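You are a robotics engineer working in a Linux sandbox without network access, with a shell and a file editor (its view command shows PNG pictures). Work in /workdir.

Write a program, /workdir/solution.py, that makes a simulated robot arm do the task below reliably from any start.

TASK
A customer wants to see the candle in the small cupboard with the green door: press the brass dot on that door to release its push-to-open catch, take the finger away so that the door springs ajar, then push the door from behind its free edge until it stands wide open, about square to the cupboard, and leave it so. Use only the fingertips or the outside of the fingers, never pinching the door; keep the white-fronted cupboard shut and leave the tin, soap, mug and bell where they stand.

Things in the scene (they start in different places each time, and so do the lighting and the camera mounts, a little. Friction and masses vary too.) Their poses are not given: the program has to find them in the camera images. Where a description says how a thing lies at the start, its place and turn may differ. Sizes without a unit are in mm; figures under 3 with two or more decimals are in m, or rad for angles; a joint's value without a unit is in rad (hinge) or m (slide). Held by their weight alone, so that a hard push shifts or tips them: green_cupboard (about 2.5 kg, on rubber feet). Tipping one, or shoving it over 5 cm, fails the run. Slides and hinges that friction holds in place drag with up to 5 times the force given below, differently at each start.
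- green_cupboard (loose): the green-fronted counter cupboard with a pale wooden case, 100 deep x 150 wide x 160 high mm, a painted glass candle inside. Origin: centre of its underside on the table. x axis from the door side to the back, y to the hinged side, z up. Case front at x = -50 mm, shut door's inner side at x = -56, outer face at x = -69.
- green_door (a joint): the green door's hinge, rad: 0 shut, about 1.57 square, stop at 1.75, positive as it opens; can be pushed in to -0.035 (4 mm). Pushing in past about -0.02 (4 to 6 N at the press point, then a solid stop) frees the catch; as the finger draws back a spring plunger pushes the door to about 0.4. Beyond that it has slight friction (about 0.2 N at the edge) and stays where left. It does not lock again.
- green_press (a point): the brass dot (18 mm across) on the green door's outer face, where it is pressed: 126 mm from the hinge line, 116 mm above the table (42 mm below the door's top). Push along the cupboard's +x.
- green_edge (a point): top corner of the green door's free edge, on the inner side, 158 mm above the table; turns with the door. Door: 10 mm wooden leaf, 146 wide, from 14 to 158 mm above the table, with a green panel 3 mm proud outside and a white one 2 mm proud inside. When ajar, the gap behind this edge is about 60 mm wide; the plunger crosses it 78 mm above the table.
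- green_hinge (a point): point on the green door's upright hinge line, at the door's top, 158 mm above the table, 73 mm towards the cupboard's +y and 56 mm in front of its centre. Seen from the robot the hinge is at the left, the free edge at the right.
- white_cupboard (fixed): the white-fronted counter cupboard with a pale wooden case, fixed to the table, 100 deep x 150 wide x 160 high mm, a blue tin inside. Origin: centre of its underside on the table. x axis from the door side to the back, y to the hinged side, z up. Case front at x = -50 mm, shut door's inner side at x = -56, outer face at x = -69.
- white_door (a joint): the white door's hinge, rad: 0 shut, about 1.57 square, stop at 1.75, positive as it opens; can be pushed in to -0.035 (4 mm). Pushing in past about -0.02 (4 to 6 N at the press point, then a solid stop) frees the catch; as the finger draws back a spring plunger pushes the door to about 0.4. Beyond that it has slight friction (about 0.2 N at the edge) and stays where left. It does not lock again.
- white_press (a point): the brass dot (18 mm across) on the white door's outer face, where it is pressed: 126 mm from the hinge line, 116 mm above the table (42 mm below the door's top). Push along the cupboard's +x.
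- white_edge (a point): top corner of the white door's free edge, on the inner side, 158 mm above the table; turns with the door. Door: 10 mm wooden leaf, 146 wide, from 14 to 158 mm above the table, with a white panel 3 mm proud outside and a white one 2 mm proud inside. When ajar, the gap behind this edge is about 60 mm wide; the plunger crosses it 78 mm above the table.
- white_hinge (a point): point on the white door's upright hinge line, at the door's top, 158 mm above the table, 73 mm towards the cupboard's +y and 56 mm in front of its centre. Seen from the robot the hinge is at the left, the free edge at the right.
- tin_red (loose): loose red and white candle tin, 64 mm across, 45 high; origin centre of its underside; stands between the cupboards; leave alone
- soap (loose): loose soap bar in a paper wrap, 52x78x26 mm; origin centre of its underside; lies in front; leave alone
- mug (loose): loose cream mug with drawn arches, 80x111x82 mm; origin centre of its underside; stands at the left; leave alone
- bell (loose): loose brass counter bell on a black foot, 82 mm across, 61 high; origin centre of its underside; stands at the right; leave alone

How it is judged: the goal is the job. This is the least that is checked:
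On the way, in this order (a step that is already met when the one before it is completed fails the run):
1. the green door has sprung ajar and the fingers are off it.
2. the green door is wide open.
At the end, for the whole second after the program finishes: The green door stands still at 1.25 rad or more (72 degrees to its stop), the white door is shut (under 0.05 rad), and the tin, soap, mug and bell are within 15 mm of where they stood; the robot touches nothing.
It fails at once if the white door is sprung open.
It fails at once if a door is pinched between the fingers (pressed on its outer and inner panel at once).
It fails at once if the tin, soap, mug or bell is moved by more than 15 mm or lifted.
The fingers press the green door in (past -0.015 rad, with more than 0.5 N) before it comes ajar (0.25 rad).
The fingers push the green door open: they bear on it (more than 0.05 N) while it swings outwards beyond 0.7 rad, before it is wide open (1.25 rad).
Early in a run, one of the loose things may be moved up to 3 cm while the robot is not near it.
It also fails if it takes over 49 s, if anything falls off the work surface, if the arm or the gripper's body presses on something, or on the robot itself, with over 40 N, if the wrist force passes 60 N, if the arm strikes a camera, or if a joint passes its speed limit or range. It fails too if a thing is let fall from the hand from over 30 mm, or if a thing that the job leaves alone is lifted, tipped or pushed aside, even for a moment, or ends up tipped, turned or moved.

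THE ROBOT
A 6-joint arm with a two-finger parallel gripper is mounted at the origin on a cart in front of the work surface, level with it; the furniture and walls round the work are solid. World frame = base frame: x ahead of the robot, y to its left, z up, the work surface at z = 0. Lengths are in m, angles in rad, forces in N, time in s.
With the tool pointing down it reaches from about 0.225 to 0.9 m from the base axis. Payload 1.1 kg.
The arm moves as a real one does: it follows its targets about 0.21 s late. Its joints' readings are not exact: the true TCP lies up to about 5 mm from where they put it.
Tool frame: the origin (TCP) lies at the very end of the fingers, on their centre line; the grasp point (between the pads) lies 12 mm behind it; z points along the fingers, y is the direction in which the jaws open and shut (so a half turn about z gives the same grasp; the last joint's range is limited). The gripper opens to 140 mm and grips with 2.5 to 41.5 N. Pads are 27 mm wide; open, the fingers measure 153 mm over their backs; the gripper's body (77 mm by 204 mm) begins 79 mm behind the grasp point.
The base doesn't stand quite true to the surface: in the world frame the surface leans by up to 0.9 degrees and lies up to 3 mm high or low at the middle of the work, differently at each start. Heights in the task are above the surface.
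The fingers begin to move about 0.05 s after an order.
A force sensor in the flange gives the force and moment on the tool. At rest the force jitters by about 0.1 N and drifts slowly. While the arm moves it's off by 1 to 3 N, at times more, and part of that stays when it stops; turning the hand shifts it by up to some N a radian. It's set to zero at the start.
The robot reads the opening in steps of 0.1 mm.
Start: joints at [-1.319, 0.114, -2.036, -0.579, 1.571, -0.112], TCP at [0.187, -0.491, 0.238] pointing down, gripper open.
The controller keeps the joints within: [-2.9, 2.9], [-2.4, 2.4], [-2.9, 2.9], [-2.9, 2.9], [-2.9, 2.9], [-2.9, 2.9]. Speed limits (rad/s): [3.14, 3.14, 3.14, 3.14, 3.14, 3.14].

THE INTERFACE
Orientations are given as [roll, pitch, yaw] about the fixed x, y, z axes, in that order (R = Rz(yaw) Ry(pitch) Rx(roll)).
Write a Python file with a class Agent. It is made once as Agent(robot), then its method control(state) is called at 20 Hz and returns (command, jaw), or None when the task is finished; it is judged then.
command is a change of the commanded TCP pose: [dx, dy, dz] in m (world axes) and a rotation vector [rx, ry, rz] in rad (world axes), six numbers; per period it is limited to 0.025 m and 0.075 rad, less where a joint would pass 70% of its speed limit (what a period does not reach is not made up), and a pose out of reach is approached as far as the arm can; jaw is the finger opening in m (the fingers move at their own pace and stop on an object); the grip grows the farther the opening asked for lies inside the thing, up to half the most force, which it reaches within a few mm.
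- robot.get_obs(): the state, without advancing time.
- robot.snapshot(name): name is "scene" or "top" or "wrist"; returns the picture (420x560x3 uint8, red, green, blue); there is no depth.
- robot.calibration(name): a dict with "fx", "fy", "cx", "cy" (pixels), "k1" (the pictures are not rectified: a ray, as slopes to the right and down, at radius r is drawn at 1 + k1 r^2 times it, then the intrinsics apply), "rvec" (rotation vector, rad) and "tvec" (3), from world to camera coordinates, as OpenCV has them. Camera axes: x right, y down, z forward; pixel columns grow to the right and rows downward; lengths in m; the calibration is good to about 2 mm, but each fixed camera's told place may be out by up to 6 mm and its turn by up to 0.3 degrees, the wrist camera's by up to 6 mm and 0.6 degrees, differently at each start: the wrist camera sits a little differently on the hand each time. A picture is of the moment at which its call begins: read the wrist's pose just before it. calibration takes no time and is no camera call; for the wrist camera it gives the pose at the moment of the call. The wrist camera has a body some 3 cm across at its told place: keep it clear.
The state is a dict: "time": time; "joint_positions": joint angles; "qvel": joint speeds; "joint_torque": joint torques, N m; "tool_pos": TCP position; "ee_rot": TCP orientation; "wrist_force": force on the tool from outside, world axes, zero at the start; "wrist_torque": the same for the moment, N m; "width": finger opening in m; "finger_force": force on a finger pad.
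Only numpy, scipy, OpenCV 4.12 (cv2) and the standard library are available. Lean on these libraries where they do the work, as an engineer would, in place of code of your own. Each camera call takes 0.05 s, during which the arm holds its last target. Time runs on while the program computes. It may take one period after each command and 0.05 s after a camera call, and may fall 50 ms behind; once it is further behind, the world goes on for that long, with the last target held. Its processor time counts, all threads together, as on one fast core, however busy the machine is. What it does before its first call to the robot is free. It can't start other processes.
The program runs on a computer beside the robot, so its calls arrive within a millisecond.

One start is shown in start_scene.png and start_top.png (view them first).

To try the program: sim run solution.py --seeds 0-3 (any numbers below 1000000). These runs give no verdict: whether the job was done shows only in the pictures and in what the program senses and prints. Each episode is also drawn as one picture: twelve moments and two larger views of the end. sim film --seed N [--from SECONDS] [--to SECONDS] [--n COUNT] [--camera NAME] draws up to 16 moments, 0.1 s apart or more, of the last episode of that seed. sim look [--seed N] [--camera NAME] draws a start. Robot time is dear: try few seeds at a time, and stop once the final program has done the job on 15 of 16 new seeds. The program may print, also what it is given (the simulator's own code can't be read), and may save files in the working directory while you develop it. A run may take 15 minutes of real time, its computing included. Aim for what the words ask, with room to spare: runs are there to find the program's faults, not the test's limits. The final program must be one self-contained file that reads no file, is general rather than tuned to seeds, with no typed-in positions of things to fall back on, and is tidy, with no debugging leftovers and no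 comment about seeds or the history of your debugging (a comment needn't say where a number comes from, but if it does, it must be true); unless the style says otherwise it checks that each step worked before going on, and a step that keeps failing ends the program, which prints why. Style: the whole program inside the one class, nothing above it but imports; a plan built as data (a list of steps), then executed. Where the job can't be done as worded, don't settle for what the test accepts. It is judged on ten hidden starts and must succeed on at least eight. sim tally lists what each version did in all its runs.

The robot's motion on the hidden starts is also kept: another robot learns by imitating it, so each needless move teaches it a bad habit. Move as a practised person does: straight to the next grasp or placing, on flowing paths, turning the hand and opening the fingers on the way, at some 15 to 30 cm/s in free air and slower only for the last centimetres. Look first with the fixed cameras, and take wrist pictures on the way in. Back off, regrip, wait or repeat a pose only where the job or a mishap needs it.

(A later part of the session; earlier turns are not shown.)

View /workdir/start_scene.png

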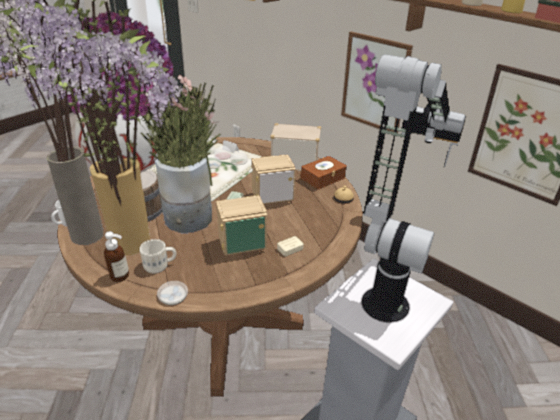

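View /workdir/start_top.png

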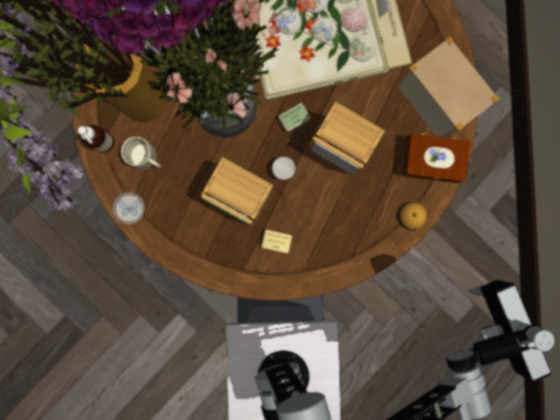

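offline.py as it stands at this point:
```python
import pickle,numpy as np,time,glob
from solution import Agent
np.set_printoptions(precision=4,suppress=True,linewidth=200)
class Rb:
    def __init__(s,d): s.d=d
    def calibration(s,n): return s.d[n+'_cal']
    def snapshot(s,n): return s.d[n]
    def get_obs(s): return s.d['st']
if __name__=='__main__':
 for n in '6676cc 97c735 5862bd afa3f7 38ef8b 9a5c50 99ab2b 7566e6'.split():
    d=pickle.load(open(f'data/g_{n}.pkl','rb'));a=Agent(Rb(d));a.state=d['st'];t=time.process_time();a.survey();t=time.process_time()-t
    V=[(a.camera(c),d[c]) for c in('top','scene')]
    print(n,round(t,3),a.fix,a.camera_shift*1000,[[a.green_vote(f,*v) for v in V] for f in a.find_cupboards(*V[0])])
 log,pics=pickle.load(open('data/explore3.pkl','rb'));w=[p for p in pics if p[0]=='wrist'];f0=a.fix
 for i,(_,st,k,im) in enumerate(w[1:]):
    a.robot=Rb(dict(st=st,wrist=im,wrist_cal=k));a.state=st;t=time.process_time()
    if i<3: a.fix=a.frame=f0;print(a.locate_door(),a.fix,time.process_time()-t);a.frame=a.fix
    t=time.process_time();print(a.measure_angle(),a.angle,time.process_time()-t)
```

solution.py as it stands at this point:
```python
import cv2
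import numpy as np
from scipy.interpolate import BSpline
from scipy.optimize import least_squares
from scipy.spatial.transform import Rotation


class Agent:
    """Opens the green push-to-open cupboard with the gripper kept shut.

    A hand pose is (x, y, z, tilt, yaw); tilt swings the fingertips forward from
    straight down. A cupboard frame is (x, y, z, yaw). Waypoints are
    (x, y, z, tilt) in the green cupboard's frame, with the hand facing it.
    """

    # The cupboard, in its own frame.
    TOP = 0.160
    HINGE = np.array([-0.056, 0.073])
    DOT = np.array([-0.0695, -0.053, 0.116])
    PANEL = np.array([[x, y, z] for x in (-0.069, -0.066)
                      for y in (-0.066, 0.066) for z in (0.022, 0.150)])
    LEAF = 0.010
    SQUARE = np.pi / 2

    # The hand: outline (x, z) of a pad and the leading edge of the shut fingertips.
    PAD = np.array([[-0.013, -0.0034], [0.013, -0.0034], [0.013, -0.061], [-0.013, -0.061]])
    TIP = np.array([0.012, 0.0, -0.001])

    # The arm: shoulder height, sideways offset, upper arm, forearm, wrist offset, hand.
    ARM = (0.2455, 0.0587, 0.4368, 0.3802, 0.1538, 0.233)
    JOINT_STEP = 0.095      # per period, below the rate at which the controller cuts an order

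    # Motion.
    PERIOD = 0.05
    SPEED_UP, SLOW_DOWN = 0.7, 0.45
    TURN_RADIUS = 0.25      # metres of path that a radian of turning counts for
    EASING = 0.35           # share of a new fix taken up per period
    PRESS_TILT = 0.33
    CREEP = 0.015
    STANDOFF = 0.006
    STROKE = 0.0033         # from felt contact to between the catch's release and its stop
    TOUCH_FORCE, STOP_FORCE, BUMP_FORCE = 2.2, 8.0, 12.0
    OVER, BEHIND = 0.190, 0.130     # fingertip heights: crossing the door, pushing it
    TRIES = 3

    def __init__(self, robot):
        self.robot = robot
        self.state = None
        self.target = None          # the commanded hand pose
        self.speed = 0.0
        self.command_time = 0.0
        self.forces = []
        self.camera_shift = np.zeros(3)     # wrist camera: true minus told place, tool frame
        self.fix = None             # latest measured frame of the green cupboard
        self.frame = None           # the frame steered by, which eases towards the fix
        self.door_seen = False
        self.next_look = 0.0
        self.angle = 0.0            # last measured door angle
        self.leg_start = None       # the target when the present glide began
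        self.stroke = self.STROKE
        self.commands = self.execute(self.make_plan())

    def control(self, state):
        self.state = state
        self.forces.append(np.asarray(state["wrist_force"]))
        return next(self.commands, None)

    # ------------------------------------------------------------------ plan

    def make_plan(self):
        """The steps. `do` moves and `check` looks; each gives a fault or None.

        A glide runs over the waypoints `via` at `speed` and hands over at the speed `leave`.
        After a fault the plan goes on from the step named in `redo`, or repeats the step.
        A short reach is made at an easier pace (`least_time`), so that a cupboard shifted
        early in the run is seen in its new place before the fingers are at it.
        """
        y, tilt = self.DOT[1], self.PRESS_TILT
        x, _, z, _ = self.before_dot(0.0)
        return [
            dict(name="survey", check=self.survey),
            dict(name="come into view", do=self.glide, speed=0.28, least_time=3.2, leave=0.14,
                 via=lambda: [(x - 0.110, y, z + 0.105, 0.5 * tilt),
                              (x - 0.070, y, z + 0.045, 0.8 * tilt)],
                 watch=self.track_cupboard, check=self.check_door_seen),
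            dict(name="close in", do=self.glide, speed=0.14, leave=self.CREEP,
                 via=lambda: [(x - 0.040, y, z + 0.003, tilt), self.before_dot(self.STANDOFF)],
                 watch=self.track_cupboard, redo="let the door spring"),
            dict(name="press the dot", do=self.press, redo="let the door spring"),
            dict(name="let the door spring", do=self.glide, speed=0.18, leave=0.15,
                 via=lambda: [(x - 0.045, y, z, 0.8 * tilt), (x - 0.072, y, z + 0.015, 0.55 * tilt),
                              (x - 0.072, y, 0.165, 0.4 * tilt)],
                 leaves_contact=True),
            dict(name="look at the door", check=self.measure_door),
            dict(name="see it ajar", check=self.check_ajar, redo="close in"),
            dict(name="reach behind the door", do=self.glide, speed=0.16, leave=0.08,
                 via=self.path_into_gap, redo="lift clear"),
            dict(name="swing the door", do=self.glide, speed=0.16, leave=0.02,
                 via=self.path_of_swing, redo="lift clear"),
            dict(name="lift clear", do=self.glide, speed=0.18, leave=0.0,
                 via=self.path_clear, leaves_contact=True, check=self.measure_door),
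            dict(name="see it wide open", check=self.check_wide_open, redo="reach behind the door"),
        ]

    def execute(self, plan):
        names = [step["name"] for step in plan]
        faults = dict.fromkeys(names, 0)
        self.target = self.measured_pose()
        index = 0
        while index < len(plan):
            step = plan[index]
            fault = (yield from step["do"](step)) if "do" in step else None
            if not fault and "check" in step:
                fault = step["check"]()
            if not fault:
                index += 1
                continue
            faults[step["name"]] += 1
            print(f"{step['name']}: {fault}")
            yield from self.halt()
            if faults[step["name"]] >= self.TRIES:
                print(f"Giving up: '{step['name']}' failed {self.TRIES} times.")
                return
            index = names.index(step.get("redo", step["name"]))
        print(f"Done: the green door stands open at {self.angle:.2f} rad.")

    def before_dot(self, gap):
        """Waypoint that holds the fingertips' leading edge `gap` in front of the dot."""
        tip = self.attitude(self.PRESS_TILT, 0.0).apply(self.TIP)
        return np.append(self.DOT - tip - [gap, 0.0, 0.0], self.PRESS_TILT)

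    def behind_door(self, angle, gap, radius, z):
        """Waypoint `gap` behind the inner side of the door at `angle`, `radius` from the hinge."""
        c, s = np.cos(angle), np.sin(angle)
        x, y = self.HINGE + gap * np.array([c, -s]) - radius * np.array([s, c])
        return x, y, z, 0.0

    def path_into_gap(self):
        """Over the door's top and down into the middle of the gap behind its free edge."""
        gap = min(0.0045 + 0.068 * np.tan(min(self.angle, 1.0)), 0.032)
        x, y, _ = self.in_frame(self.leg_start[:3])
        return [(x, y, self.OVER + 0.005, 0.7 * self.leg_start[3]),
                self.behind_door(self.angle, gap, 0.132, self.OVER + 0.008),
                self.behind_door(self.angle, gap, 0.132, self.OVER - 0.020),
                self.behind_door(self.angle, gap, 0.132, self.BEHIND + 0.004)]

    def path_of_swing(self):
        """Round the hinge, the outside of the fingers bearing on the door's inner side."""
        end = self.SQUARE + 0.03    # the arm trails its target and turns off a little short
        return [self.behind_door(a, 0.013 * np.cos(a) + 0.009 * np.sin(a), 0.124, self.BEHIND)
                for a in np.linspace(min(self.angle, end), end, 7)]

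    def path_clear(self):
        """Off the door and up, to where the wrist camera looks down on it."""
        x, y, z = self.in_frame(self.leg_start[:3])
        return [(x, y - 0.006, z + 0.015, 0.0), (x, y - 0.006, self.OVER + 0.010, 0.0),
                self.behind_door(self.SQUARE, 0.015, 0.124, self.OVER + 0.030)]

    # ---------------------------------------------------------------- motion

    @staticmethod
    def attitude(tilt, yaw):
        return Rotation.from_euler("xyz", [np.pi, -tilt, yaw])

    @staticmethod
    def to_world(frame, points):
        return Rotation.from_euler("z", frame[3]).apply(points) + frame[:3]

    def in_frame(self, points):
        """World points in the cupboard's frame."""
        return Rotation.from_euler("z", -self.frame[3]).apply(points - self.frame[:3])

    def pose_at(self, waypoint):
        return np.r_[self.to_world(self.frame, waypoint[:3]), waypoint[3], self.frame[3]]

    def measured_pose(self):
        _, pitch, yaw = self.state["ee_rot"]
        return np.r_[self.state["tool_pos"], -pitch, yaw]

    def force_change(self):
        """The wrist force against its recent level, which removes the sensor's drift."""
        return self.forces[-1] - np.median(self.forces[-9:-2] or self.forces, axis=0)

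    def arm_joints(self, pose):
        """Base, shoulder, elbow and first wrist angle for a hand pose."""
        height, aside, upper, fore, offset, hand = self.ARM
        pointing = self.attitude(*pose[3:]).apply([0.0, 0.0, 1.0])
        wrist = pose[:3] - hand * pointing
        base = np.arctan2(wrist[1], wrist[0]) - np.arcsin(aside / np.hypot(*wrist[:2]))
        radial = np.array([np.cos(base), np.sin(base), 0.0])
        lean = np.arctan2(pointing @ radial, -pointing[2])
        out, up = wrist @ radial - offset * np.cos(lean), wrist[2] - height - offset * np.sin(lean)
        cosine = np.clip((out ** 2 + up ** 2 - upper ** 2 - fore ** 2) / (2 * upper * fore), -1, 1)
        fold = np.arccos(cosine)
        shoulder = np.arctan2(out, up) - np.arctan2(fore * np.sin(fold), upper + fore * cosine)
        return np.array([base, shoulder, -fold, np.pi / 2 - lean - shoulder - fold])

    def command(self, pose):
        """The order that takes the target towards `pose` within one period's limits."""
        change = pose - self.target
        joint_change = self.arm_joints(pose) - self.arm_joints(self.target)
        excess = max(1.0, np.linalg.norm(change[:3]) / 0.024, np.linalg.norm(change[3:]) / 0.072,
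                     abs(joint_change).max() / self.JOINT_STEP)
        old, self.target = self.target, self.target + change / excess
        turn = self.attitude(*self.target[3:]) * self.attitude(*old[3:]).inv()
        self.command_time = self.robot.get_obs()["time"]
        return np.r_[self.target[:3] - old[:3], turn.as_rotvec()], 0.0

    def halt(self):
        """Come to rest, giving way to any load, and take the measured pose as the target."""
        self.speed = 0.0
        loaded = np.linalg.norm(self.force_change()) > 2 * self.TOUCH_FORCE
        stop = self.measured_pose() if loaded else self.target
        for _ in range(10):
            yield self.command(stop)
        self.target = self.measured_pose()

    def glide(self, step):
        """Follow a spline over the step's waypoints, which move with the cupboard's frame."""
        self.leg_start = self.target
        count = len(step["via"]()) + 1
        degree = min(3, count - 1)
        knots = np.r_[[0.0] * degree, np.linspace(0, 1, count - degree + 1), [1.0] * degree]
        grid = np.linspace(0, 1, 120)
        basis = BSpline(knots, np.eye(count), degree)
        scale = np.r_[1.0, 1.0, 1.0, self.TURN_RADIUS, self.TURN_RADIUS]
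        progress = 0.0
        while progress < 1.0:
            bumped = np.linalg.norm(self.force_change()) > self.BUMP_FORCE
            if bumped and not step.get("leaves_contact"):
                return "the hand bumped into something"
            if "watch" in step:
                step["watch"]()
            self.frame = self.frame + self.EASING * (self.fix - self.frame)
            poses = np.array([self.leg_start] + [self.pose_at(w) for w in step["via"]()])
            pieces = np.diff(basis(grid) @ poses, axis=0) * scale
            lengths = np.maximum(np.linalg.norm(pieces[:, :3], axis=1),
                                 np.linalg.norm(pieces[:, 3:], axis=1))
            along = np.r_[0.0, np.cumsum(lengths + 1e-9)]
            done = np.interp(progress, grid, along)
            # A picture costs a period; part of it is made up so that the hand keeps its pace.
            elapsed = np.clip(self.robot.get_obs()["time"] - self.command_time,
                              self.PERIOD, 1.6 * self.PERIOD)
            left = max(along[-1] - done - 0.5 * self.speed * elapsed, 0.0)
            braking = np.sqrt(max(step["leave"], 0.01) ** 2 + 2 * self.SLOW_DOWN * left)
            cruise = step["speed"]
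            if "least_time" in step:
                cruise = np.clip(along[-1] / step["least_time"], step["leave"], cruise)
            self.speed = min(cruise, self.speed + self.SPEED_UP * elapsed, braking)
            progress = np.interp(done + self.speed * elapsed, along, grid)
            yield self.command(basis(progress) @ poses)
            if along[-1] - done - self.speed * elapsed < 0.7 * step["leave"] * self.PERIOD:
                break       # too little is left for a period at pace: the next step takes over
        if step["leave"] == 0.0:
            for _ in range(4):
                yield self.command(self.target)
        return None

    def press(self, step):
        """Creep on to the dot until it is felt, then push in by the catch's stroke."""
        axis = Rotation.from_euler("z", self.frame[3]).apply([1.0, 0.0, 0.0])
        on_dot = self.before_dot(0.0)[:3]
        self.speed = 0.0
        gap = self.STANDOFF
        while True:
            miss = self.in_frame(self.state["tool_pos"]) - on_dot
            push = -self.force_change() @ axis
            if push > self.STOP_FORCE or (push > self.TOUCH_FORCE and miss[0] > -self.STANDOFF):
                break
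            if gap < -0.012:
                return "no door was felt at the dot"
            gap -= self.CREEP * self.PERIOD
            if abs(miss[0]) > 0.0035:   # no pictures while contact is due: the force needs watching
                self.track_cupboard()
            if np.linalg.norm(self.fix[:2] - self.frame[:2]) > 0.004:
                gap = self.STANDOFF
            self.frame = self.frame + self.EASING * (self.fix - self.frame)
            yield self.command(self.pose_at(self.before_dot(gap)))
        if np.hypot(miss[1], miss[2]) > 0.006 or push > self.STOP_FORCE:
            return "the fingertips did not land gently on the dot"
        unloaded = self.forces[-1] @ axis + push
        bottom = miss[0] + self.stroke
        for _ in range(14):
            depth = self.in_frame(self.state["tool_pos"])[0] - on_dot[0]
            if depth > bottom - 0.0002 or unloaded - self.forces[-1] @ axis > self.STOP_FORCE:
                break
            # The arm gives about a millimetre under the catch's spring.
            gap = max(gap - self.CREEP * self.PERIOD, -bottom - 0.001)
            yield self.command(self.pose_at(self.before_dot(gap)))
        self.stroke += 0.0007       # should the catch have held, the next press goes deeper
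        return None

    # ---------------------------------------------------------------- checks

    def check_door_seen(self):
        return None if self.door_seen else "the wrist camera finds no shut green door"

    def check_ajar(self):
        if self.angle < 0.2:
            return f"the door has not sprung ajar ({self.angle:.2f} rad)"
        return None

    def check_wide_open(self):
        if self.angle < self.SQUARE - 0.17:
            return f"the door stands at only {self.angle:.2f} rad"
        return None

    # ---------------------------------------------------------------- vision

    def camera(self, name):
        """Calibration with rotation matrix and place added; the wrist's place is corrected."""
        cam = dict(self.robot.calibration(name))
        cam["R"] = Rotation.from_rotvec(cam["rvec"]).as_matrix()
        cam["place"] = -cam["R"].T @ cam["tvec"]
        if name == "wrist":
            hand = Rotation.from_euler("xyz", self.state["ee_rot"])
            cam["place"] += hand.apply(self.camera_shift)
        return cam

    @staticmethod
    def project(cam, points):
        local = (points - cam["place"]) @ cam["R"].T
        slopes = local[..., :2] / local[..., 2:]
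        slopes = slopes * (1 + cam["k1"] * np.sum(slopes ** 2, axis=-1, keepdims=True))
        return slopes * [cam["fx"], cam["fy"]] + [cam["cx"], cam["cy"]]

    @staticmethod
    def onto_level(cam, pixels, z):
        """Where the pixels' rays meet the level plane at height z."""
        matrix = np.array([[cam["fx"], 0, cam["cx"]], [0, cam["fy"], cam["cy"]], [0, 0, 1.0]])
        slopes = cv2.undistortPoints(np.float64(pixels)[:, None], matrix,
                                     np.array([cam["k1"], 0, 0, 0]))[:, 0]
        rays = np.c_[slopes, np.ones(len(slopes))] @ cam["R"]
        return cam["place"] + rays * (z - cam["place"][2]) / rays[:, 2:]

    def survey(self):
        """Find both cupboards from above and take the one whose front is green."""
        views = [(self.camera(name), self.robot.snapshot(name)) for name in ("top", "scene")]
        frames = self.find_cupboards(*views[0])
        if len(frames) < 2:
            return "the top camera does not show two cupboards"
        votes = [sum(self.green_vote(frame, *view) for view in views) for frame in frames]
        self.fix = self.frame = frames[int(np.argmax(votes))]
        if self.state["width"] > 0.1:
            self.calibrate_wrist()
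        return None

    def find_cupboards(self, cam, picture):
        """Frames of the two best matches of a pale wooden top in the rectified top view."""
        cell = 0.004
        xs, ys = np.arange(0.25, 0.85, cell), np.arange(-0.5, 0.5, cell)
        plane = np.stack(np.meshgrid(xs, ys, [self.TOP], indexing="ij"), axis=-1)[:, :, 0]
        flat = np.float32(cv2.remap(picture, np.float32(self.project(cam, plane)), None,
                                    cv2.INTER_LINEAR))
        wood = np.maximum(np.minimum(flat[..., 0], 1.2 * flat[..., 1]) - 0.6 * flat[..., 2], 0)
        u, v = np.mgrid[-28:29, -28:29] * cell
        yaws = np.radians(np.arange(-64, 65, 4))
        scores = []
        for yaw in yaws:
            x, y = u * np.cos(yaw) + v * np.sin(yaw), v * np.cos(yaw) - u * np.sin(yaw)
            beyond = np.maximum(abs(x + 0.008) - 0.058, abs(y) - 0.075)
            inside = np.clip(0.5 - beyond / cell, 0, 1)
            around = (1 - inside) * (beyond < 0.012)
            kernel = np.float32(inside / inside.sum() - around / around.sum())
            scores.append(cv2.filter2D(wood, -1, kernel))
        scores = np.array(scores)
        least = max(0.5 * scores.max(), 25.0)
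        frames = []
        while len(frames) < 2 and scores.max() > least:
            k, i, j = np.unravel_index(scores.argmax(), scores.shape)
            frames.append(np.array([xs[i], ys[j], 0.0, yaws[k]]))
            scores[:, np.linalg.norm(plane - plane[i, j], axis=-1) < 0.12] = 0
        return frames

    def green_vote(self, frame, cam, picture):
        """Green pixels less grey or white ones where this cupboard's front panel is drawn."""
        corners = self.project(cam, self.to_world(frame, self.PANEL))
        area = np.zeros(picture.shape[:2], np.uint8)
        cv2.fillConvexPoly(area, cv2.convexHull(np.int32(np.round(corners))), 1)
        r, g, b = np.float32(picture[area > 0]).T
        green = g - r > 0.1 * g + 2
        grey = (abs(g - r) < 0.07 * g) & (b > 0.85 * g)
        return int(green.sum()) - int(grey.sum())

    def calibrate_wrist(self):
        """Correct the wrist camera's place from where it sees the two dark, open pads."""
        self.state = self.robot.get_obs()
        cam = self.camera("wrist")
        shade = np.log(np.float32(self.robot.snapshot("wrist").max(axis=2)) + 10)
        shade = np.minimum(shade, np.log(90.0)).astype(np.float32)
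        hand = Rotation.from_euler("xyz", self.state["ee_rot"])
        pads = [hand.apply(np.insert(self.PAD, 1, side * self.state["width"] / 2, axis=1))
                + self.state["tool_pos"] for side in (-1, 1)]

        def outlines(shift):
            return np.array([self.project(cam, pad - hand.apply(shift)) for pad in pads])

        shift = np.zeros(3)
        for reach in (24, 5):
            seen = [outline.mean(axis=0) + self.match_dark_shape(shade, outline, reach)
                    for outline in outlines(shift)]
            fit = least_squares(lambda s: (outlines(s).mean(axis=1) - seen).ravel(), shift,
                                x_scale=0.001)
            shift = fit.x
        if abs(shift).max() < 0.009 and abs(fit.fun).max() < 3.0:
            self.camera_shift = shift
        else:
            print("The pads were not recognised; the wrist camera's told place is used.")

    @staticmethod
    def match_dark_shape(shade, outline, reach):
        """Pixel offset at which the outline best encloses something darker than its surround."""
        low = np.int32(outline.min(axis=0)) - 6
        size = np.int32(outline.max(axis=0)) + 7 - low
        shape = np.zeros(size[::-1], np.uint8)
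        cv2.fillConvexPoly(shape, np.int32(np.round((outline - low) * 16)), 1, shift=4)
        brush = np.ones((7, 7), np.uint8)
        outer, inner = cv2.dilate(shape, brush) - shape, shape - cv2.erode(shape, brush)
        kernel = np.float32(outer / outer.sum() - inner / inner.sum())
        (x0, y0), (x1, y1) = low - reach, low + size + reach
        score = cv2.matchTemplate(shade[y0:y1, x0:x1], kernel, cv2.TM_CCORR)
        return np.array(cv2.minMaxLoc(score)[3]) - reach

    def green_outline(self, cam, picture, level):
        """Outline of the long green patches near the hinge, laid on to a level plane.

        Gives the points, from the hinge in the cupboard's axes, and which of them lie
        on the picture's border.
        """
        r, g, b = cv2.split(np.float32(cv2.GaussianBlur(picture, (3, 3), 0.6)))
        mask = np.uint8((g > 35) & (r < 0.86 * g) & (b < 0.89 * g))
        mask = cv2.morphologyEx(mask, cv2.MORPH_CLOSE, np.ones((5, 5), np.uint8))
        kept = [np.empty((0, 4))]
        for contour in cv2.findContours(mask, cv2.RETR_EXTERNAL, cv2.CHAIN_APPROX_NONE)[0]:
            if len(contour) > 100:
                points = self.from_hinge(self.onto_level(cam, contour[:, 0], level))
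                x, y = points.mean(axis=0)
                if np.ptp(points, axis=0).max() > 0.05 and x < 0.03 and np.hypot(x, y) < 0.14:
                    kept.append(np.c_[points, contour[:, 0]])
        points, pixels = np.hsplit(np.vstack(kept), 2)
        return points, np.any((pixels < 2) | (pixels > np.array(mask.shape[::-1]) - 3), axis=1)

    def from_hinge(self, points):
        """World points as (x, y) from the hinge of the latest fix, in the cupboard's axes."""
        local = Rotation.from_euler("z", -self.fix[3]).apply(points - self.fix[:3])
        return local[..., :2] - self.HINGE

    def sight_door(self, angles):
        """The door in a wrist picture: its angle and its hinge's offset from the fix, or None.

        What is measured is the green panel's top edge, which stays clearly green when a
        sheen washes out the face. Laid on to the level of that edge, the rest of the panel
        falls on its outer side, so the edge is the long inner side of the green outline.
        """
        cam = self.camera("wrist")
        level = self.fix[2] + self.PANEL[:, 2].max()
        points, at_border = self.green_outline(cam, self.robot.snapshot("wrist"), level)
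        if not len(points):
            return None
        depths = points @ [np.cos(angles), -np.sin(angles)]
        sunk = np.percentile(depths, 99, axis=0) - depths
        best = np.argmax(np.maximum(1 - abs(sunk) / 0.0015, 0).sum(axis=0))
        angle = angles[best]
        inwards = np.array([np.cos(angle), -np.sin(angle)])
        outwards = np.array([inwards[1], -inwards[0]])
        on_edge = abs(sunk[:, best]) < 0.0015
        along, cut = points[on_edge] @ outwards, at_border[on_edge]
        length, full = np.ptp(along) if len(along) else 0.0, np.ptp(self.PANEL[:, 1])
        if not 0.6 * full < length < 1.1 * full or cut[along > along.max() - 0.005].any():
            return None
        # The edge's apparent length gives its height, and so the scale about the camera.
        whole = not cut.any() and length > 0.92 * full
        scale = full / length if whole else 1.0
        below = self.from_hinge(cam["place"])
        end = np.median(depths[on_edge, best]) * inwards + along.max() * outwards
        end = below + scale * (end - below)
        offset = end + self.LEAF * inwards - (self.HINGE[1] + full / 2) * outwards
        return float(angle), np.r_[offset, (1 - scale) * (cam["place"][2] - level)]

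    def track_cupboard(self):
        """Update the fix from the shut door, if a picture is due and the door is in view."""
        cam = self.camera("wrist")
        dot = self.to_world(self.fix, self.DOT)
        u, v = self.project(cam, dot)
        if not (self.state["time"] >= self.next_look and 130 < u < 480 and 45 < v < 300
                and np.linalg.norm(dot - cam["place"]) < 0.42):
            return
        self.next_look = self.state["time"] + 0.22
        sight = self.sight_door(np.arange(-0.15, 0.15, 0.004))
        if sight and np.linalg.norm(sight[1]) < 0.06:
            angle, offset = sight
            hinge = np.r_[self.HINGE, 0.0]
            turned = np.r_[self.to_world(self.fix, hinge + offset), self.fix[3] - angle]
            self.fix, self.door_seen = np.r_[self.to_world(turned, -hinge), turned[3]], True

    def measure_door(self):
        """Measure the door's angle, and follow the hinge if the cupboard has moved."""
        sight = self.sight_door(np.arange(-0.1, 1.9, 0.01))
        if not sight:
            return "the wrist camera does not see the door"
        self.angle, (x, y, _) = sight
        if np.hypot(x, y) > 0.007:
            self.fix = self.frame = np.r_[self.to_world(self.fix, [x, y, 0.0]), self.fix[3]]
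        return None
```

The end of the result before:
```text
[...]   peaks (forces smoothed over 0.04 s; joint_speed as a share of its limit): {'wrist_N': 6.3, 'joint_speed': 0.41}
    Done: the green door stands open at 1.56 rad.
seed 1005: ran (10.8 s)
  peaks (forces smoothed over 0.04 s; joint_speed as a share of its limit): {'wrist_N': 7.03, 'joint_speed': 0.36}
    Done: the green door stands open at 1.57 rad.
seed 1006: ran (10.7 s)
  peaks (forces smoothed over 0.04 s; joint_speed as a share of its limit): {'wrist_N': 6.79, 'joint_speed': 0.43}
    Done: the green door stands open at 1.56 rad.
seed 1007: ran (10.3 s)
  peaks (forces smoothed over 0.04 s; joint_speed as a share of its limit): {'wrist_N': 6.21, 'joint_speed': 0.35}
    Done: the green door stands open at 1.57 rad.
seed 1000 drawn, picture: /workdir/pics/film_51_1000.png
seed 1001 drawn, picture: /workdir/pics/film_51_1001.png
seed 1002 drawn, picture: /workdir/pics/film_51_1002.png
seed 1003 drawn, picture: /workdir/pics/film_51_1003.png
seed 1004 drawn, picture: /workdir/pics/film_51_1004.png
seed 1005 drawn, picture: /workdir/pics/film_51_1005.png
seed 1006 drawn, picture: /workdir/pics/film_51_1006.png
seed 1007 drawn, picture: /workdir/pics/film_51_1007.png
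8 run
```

```bash
cd /workdir; sim run solution.py --seeds 1008-1015 | grep -v -e printed -e drawn
for s in $(seq 1000 1015); do echo $s $(sim look --seed $s --camera top | cut -d' ' -f2) $(ls pics/film_*_$s.png); done > list.txt
cat > ends.py <<'E'
import cv2,numpy as np
A=[];B=[]
for l in open('list.txt'):
    s,a,b=l.split();a=cv2.imread(a);f=cv2.imread(b);top=cv2.resize(f[675:,600:],a.shape[1::-1],interpolation=cv2.INTER_AREA)
    o=np.dstack([a[...,1],top[...,1],top[...,1]])[60:320,70:490].copy();cv2.putText(o,s,(5,15),0,.5,(255,255,255));A.append(o)
    B.append(cv2.resize(f[675:,:600],(420,315),interpolation=cv2.INTER_AREA))
for n,I in(('t.png',A),('m.png',B)):cv2.imwrite(n,np.vstack([np.hstack(I[i:i+4]) for i in range(0,16,4)]))
E
python3 ends.py; sim tally | tail -8
```

View /workdir/t.png

View /workdir/m.png

```text
seed 1008: ran (10.6 s)
  peaks (forces smoothed over 0.04 s; joint_speed as a share of its limit): {'wrist_N': 6.12, 'joint_speed': 0.27}
    Done: the green door stands open at 1.56 rad.
seed 1009: ran (10.35 s)
  peaks (forces smoothed over 0.04 s; joint_speed as a share of its limit): {'wrist_N': 5.52, 'joint_speed': 0.27}
    Done: the green door stands open at 1.57 rad.
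seed 1010: ran (10.65 s)
  peaks (forces smoothed over 0.04 s; joint_speed as a share of its limit): {'wrist_N': 6.58, 'joint_speed': 0.22}
    Done: the green door stands open at 1.58 rad.
seed 1011: ran (10.35 s)
  peaks (forces smoothed over 0.04 s; joint_speed as a share of its limit): {'wrist_N': 5.62, 'joint_speed': 0.27}
    Done: the green door stands open at 1.57 rad.
seed 1012: ran (10.65 s)
  peaks (forces smoothed over 0.04 s; joint_speed as a share of its limit): {'wrist_N': 6.11, 'joint_speed': 0.36}
    Done: the green door stands open at 1.57 rad.
seed 1013: ran (10.6 s)
  peaks (forces smoothed over 0.04 s; joint_speed as a share of its limit): {'wrist_N': 6.28, 'joint_speed': 0.41}
    Done: the green door stands open at 1.57 rad.
seed 1014: ran (10.6 s, 0.05 s of it while the program computed)
  peaks (forces smoothed over 0.04 s; joint_speed as a share of its limit): {'wrist_N': 5.94, 'joint_speed': 0.2}
    Done: the green door stands open at 1.57 rad.
seed 1015: ran (10.4 s, 0.05 s of it while the program computed)
  peaks (forces smoothed over 0.04 s; joint_speed as a share of its limit): {'wrist_N': 5.97, 'joint_speed': 0.31}
    Done: the green door stands open at 1.57 rad.
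8 run
version 3, dbg.py: 2 runs, on seeds 1-2; peak wrist force 7 N, highest fall 0 mm, largest shift of a thing to be left alone 0 mm
version 4, dbg.py: 4 runs, on seeds 0-1,4,7; peak wrist force 16 N, highest fall 0 mm, largest shift of a thing to be left alone 0 mm
version 5, watch.py: 14 runs, on seeds 1,7-19; peak wrist force 0 N, highest fall 0 mm, largest shift of a thing to be left alone 0 mm
version 6, watch2.py: 3 runs, on seeds 0-1,7; peak wrist force 0 N, highest fall 0 mm, largest shift of a thing to be left alone 0 mm
version 7, dbg.py: 5 runs, on seeds 7,10-11,14-15; peak wrist force 7 N, highest fall 0 mm, largest shift of a thing to be left alone 0 mm
version 8, dbg.py: 5 runs, on seeds 8,11-13,15; peak wrist force 7 N, highest fall 0 mm, largest shift of a thing to be left alone 0 mm
version 9, inj.py: 1 runs, on seeds 9; peak wrist force 6 N, highest fall 0 mm, largest shift of a thing to be left alone 0 mm
version 10, solution.py as it stands: 16 runs, on seeds 1000-1015; peak wrist force 7 N, highest fall 0 mm, largest shift of a thing to be left alone 21 mm
```

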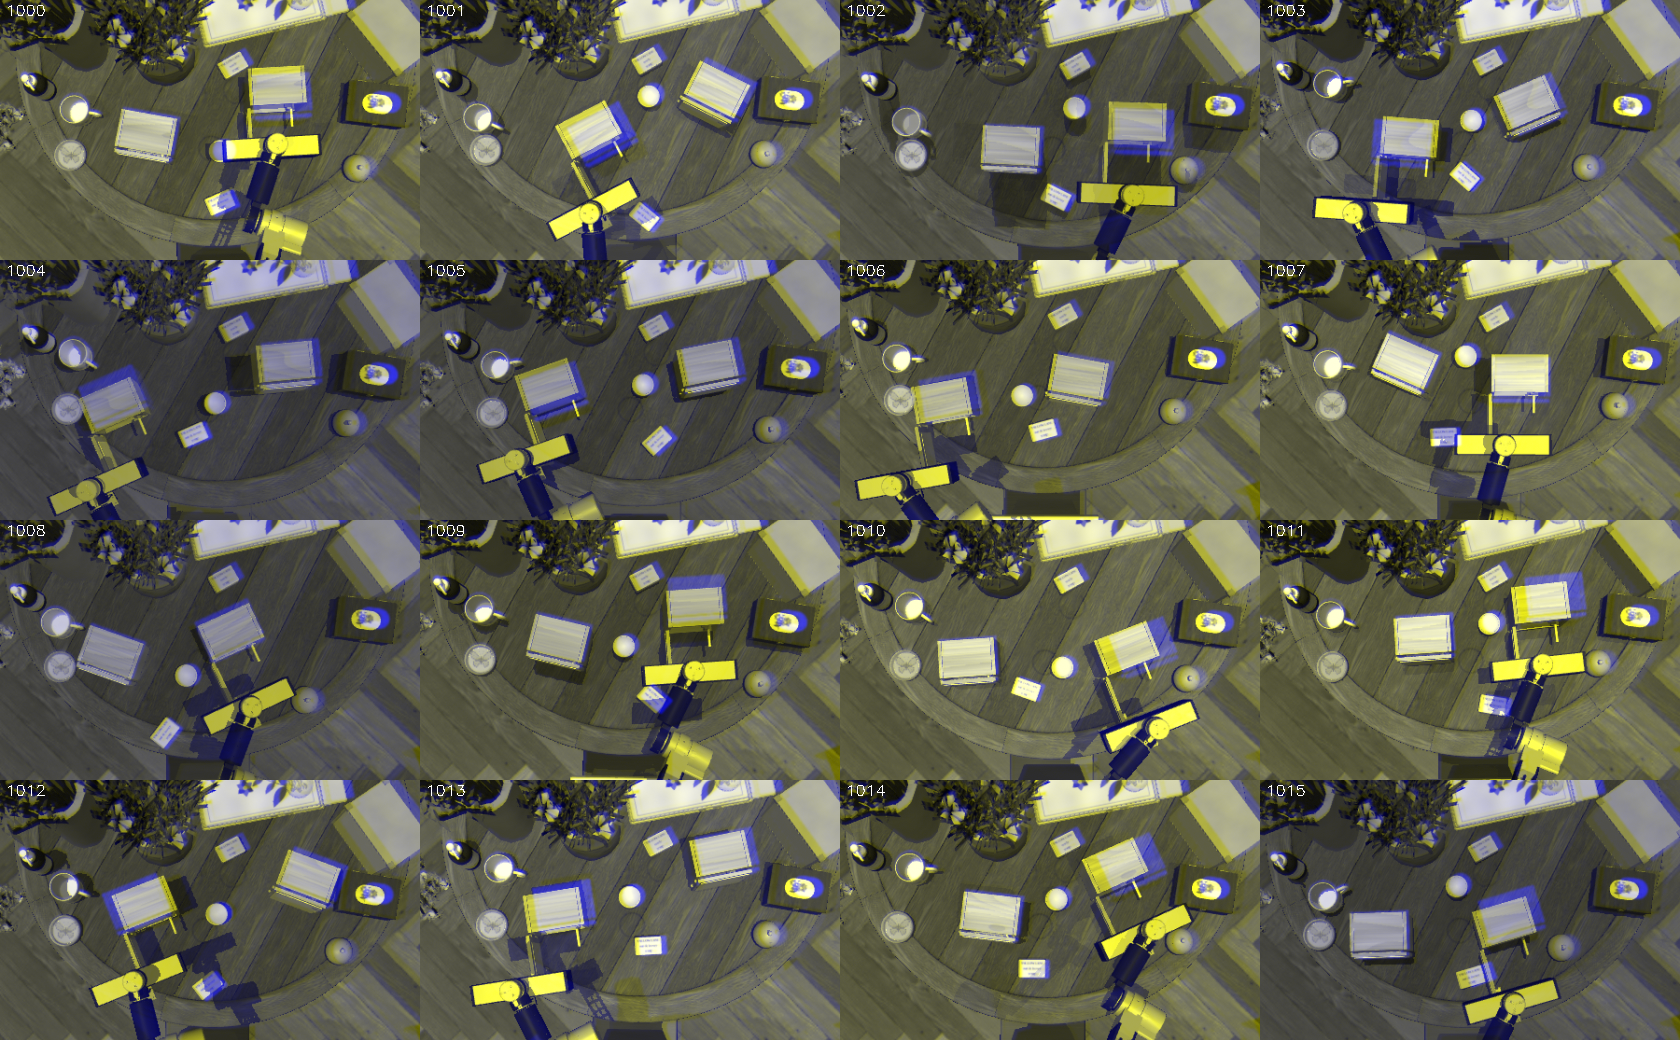

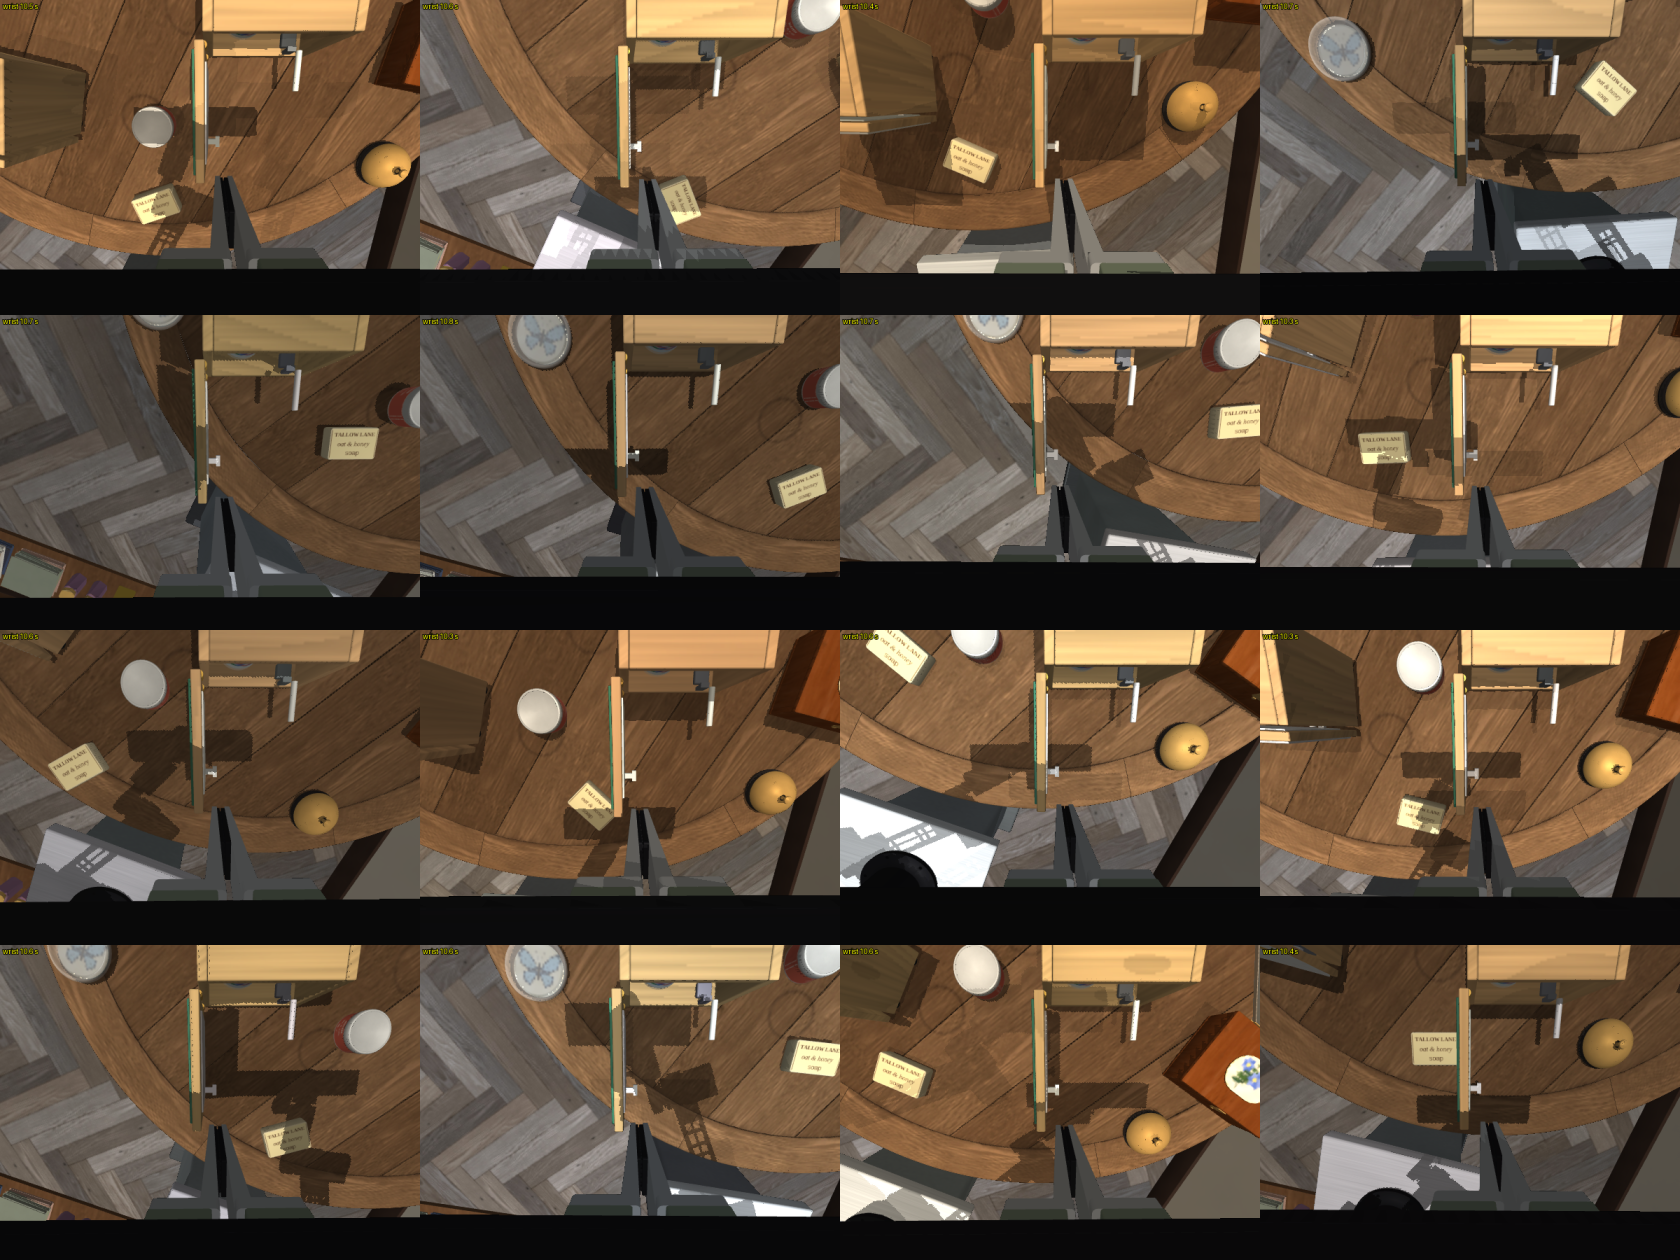

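```bash
cd /workdir; python3 - <<'E'
s=open('solution.py').read()
def rep(a,b):
    global s
    assert s.count(a)==1,a
    s=s.replace(a,b)
rep('''    def sight_door(self, angles):''','''    def sight_door(self, angles):''')
rep('''        points, at_border = self.green_outline(cam, self.robot.snapshot("wrist"), level)
''','''        self.view = cam, self.robot.snapshot("wrist")
        points, at_border = self.green_outline(*self.view, level)
''')
rep('''        self.leg_start = None''','''        self.goal = self.SQUARE     # how far the door is to be swung
        self.view = None            # camera and picture of the last sight of the door
        self.leg_start = None''')
rep("    SQUARE = np.pi / 2\n","    WIDTH, THICKNESS = 0.146, 0.013     # the door's, with its green panel\n    SQUARE, WIDE_OPEN = np.pi / 2, 1.25\n")
s+='''
    def things_on_table(self):
        """Hinge-relative points of the table that are covered by something, in the last view.

        The camera is on the door's side of them, so their near outline is their foot.
        """
        cam, picture = self.view
        r, g, b = cv2.split(np.float32(cv2.GaussianBlur(picture, (5, 5), 0)) + 1)
        door = np.zeros(picture.shape[:2], np.uint8)
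        corners = [self.behind_door(self.angle, gap, radius, z)[:3] for gap in (0.02, -0.017)
                   for radius in (-0.01, 0.15) for z in (0.0, self.TOP)]
        drawn = self.project(cam, self.to_world(self.fix, corners))
        cv2.fillConvexPoly(door, cv2.convexHull(np.int32(drawn)), 1)

        # The table is the convex hull of the brown around the door; beyond it lies the floor.
        brush = np.ones((7, 7), np.uint8)
        brown = np.uint8((g > 0.55 * r) & (g < 0.84 * r) & (b < 0.85 * g))
        _, labels = cv2.connectedComponents(cv2.morphologyEx(brown | door, cv2.MORPH_OPEN, brush))
        around = np.uint8(labels == np.bincount(labels[door > 0]).argmax()) & (1 - door)
        table = np.zeros_like(door)
        cv2.fillConvexPoly(table, cv2.convexHull(cv2.findNonZero(around)), 1)
        table = cv2.erode(table, brush, iterations=2)
        covered = cv2.morphologyEx(table & (1 - brown) & (1 - door), cv2.MORPH_OPEN, brush)
        if not covered.any():
            return np.empty((0, 2))
        outline = cv2.findNonZero(covered - cv2.erode(covered, None))[:, 0]
        return self.from_hinge(self.onto_level(cam, outline, self.fix[2]))
'''
open('solution.py','w').write(s)
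E
python3 mkdbg.py; sim run dbg.py --seeds 1009,1015 | grep -v "'fix'"
cat > obs.py <<'E'
import pickle,numpy as np,sys,time,glob,cv2
from solution import Agent
from offline import Rb
ims=[]
for f in sorted(glob.glob('data/r_*.pkl')):
    log,pics,sh=pickle.load(open(f,'rb'));a=Agent(None);a.camera_shift=sh;a.fix=a.frame=log[-1]['frame']
    t0=[l['time'] for l in log if l['leg']=='reach behind the door'][0]
    nm,st,k,im=[p for p in pics if p[0]=='wrist' and p[1]['time']<t0+.01][-1]
    a.robot=Rb(dict(st=st,wrist=im,wrist_cal=k));a.state=st;a.measure_door();t=time.process_time();P=a.things_on_table();t=time.process_time()-t
    v=im[...,::-1].copy();cam=a.view[0]
    W=lambda P:np.int32(a.project(cam,a.to_world(a.fix,np.c_[P+a.HINGE,np.zeros(len(P))])))
    if len(P):
        for u in W(P): cv2.circle(v,tuple(map(int,u)),0,(0,0,255))
    b=np.linspace(.4,1.66,20);cv2.polylines(v,[W(np.r_[[[0,0]],-.146*np.c_[np.sin(b),np.cos(b)]])],True,(255,255,0))
    r=np.hypot(*P.T);B=np.arctan2(-P[:,0],-P[:,1])-np.arcsin(np.minimum(.013/r,1));m=(r<.15)&(B>a.angle)
    print(f[7:13],a.angle,B[m].min() if m.any() else None,round(t,3));cv2.putText(v,f[7:13],(5,410),0,.6,(255,255,255));ims.append(v)
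while len(ims)%4: ims.append(ims[0]*0)
cv2.imwrite('m.png',np.vstack([np.hstack(ims[i:i+4]) for i in range(0,len(ims),4)]))
E
python3 obs.py
```

View /workdir/m.png

```text
seed 1009: ran (10.45 s)
  peaks (forces smoothed over 0.04 s; joint_speed as a share of its limit): {'wrist_N': 5.53, 'joint_speed': 0.27}
  printed:
    Done: the green door stands open at 1.57 rad.
    2cfd4d
    ('survey', [0.654, -0.18, 0.0, 0.07], [1.0, 3.2, -1.9])
    (5.8, 'angle', None, 0.39, [0.6253, -0.1858, -0.0035, 0.0878])
    (9.0, 'angle', None, 1.57, [0.6253, -0.1858, -0.0035, 0.0878])
seed 1015: ran (10.4 s)
  peaks (forces smoothed over 0.04 s; joint_speed as a share of its limit): {'wrist_N': 6.01, 'joint_speed': 0.31}
  printed:
    Done: the green door stands open at 1.58 rad.
    7db3a6
    ('survey', [0.526, -0.1, 0.0, 0.279], [-0.9, -4.2, -0.1])
    (5.75, 'angle', None, 0.37, [0.5051, -0.1028, -0.0012, 0.2733])
    (8.95, 'angle', None, 1.58, [0.5051, -0.1028, -0.0012, 0.2733])
seed 1009 drawn, picture: /workdir/pics/film_61_1009.png
seed 1015 drawn, picture: /workdir/pics/film_61_1015.png
2 run
09648b 0.30999999999999983 0.5729615508825231 0.02
14eaec 0.32999999999999974 None 0.021
19182d 0.3799999999999998 2.1592260738497253 0.019
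2cfd4d 0.3899999999999998 2.623803144675959 0.021
4c9633 0.3799999999999998 None 0.016
5854e9 0.35999999999999976 2.175763709711264 0.018
5bb790 0.31999999999999984 None 0.015
7db3a6 0.3699999999999998 1.1205853767333434 0.021
85d16b 0.2899999999999998 2.665792402454081 0.019
9048c3 0.34999999999999976 None 0.014
b62b73 0.3799999999999998 None 0.019
b759c7 0.32999999999999974 None 0.021
c92717 0.31999999999999984 1.8936356998716903 0.015
d2f37b 0.3899999999999998 None 0.019
d5b0af 0.3699999999999998 None 0.028
```

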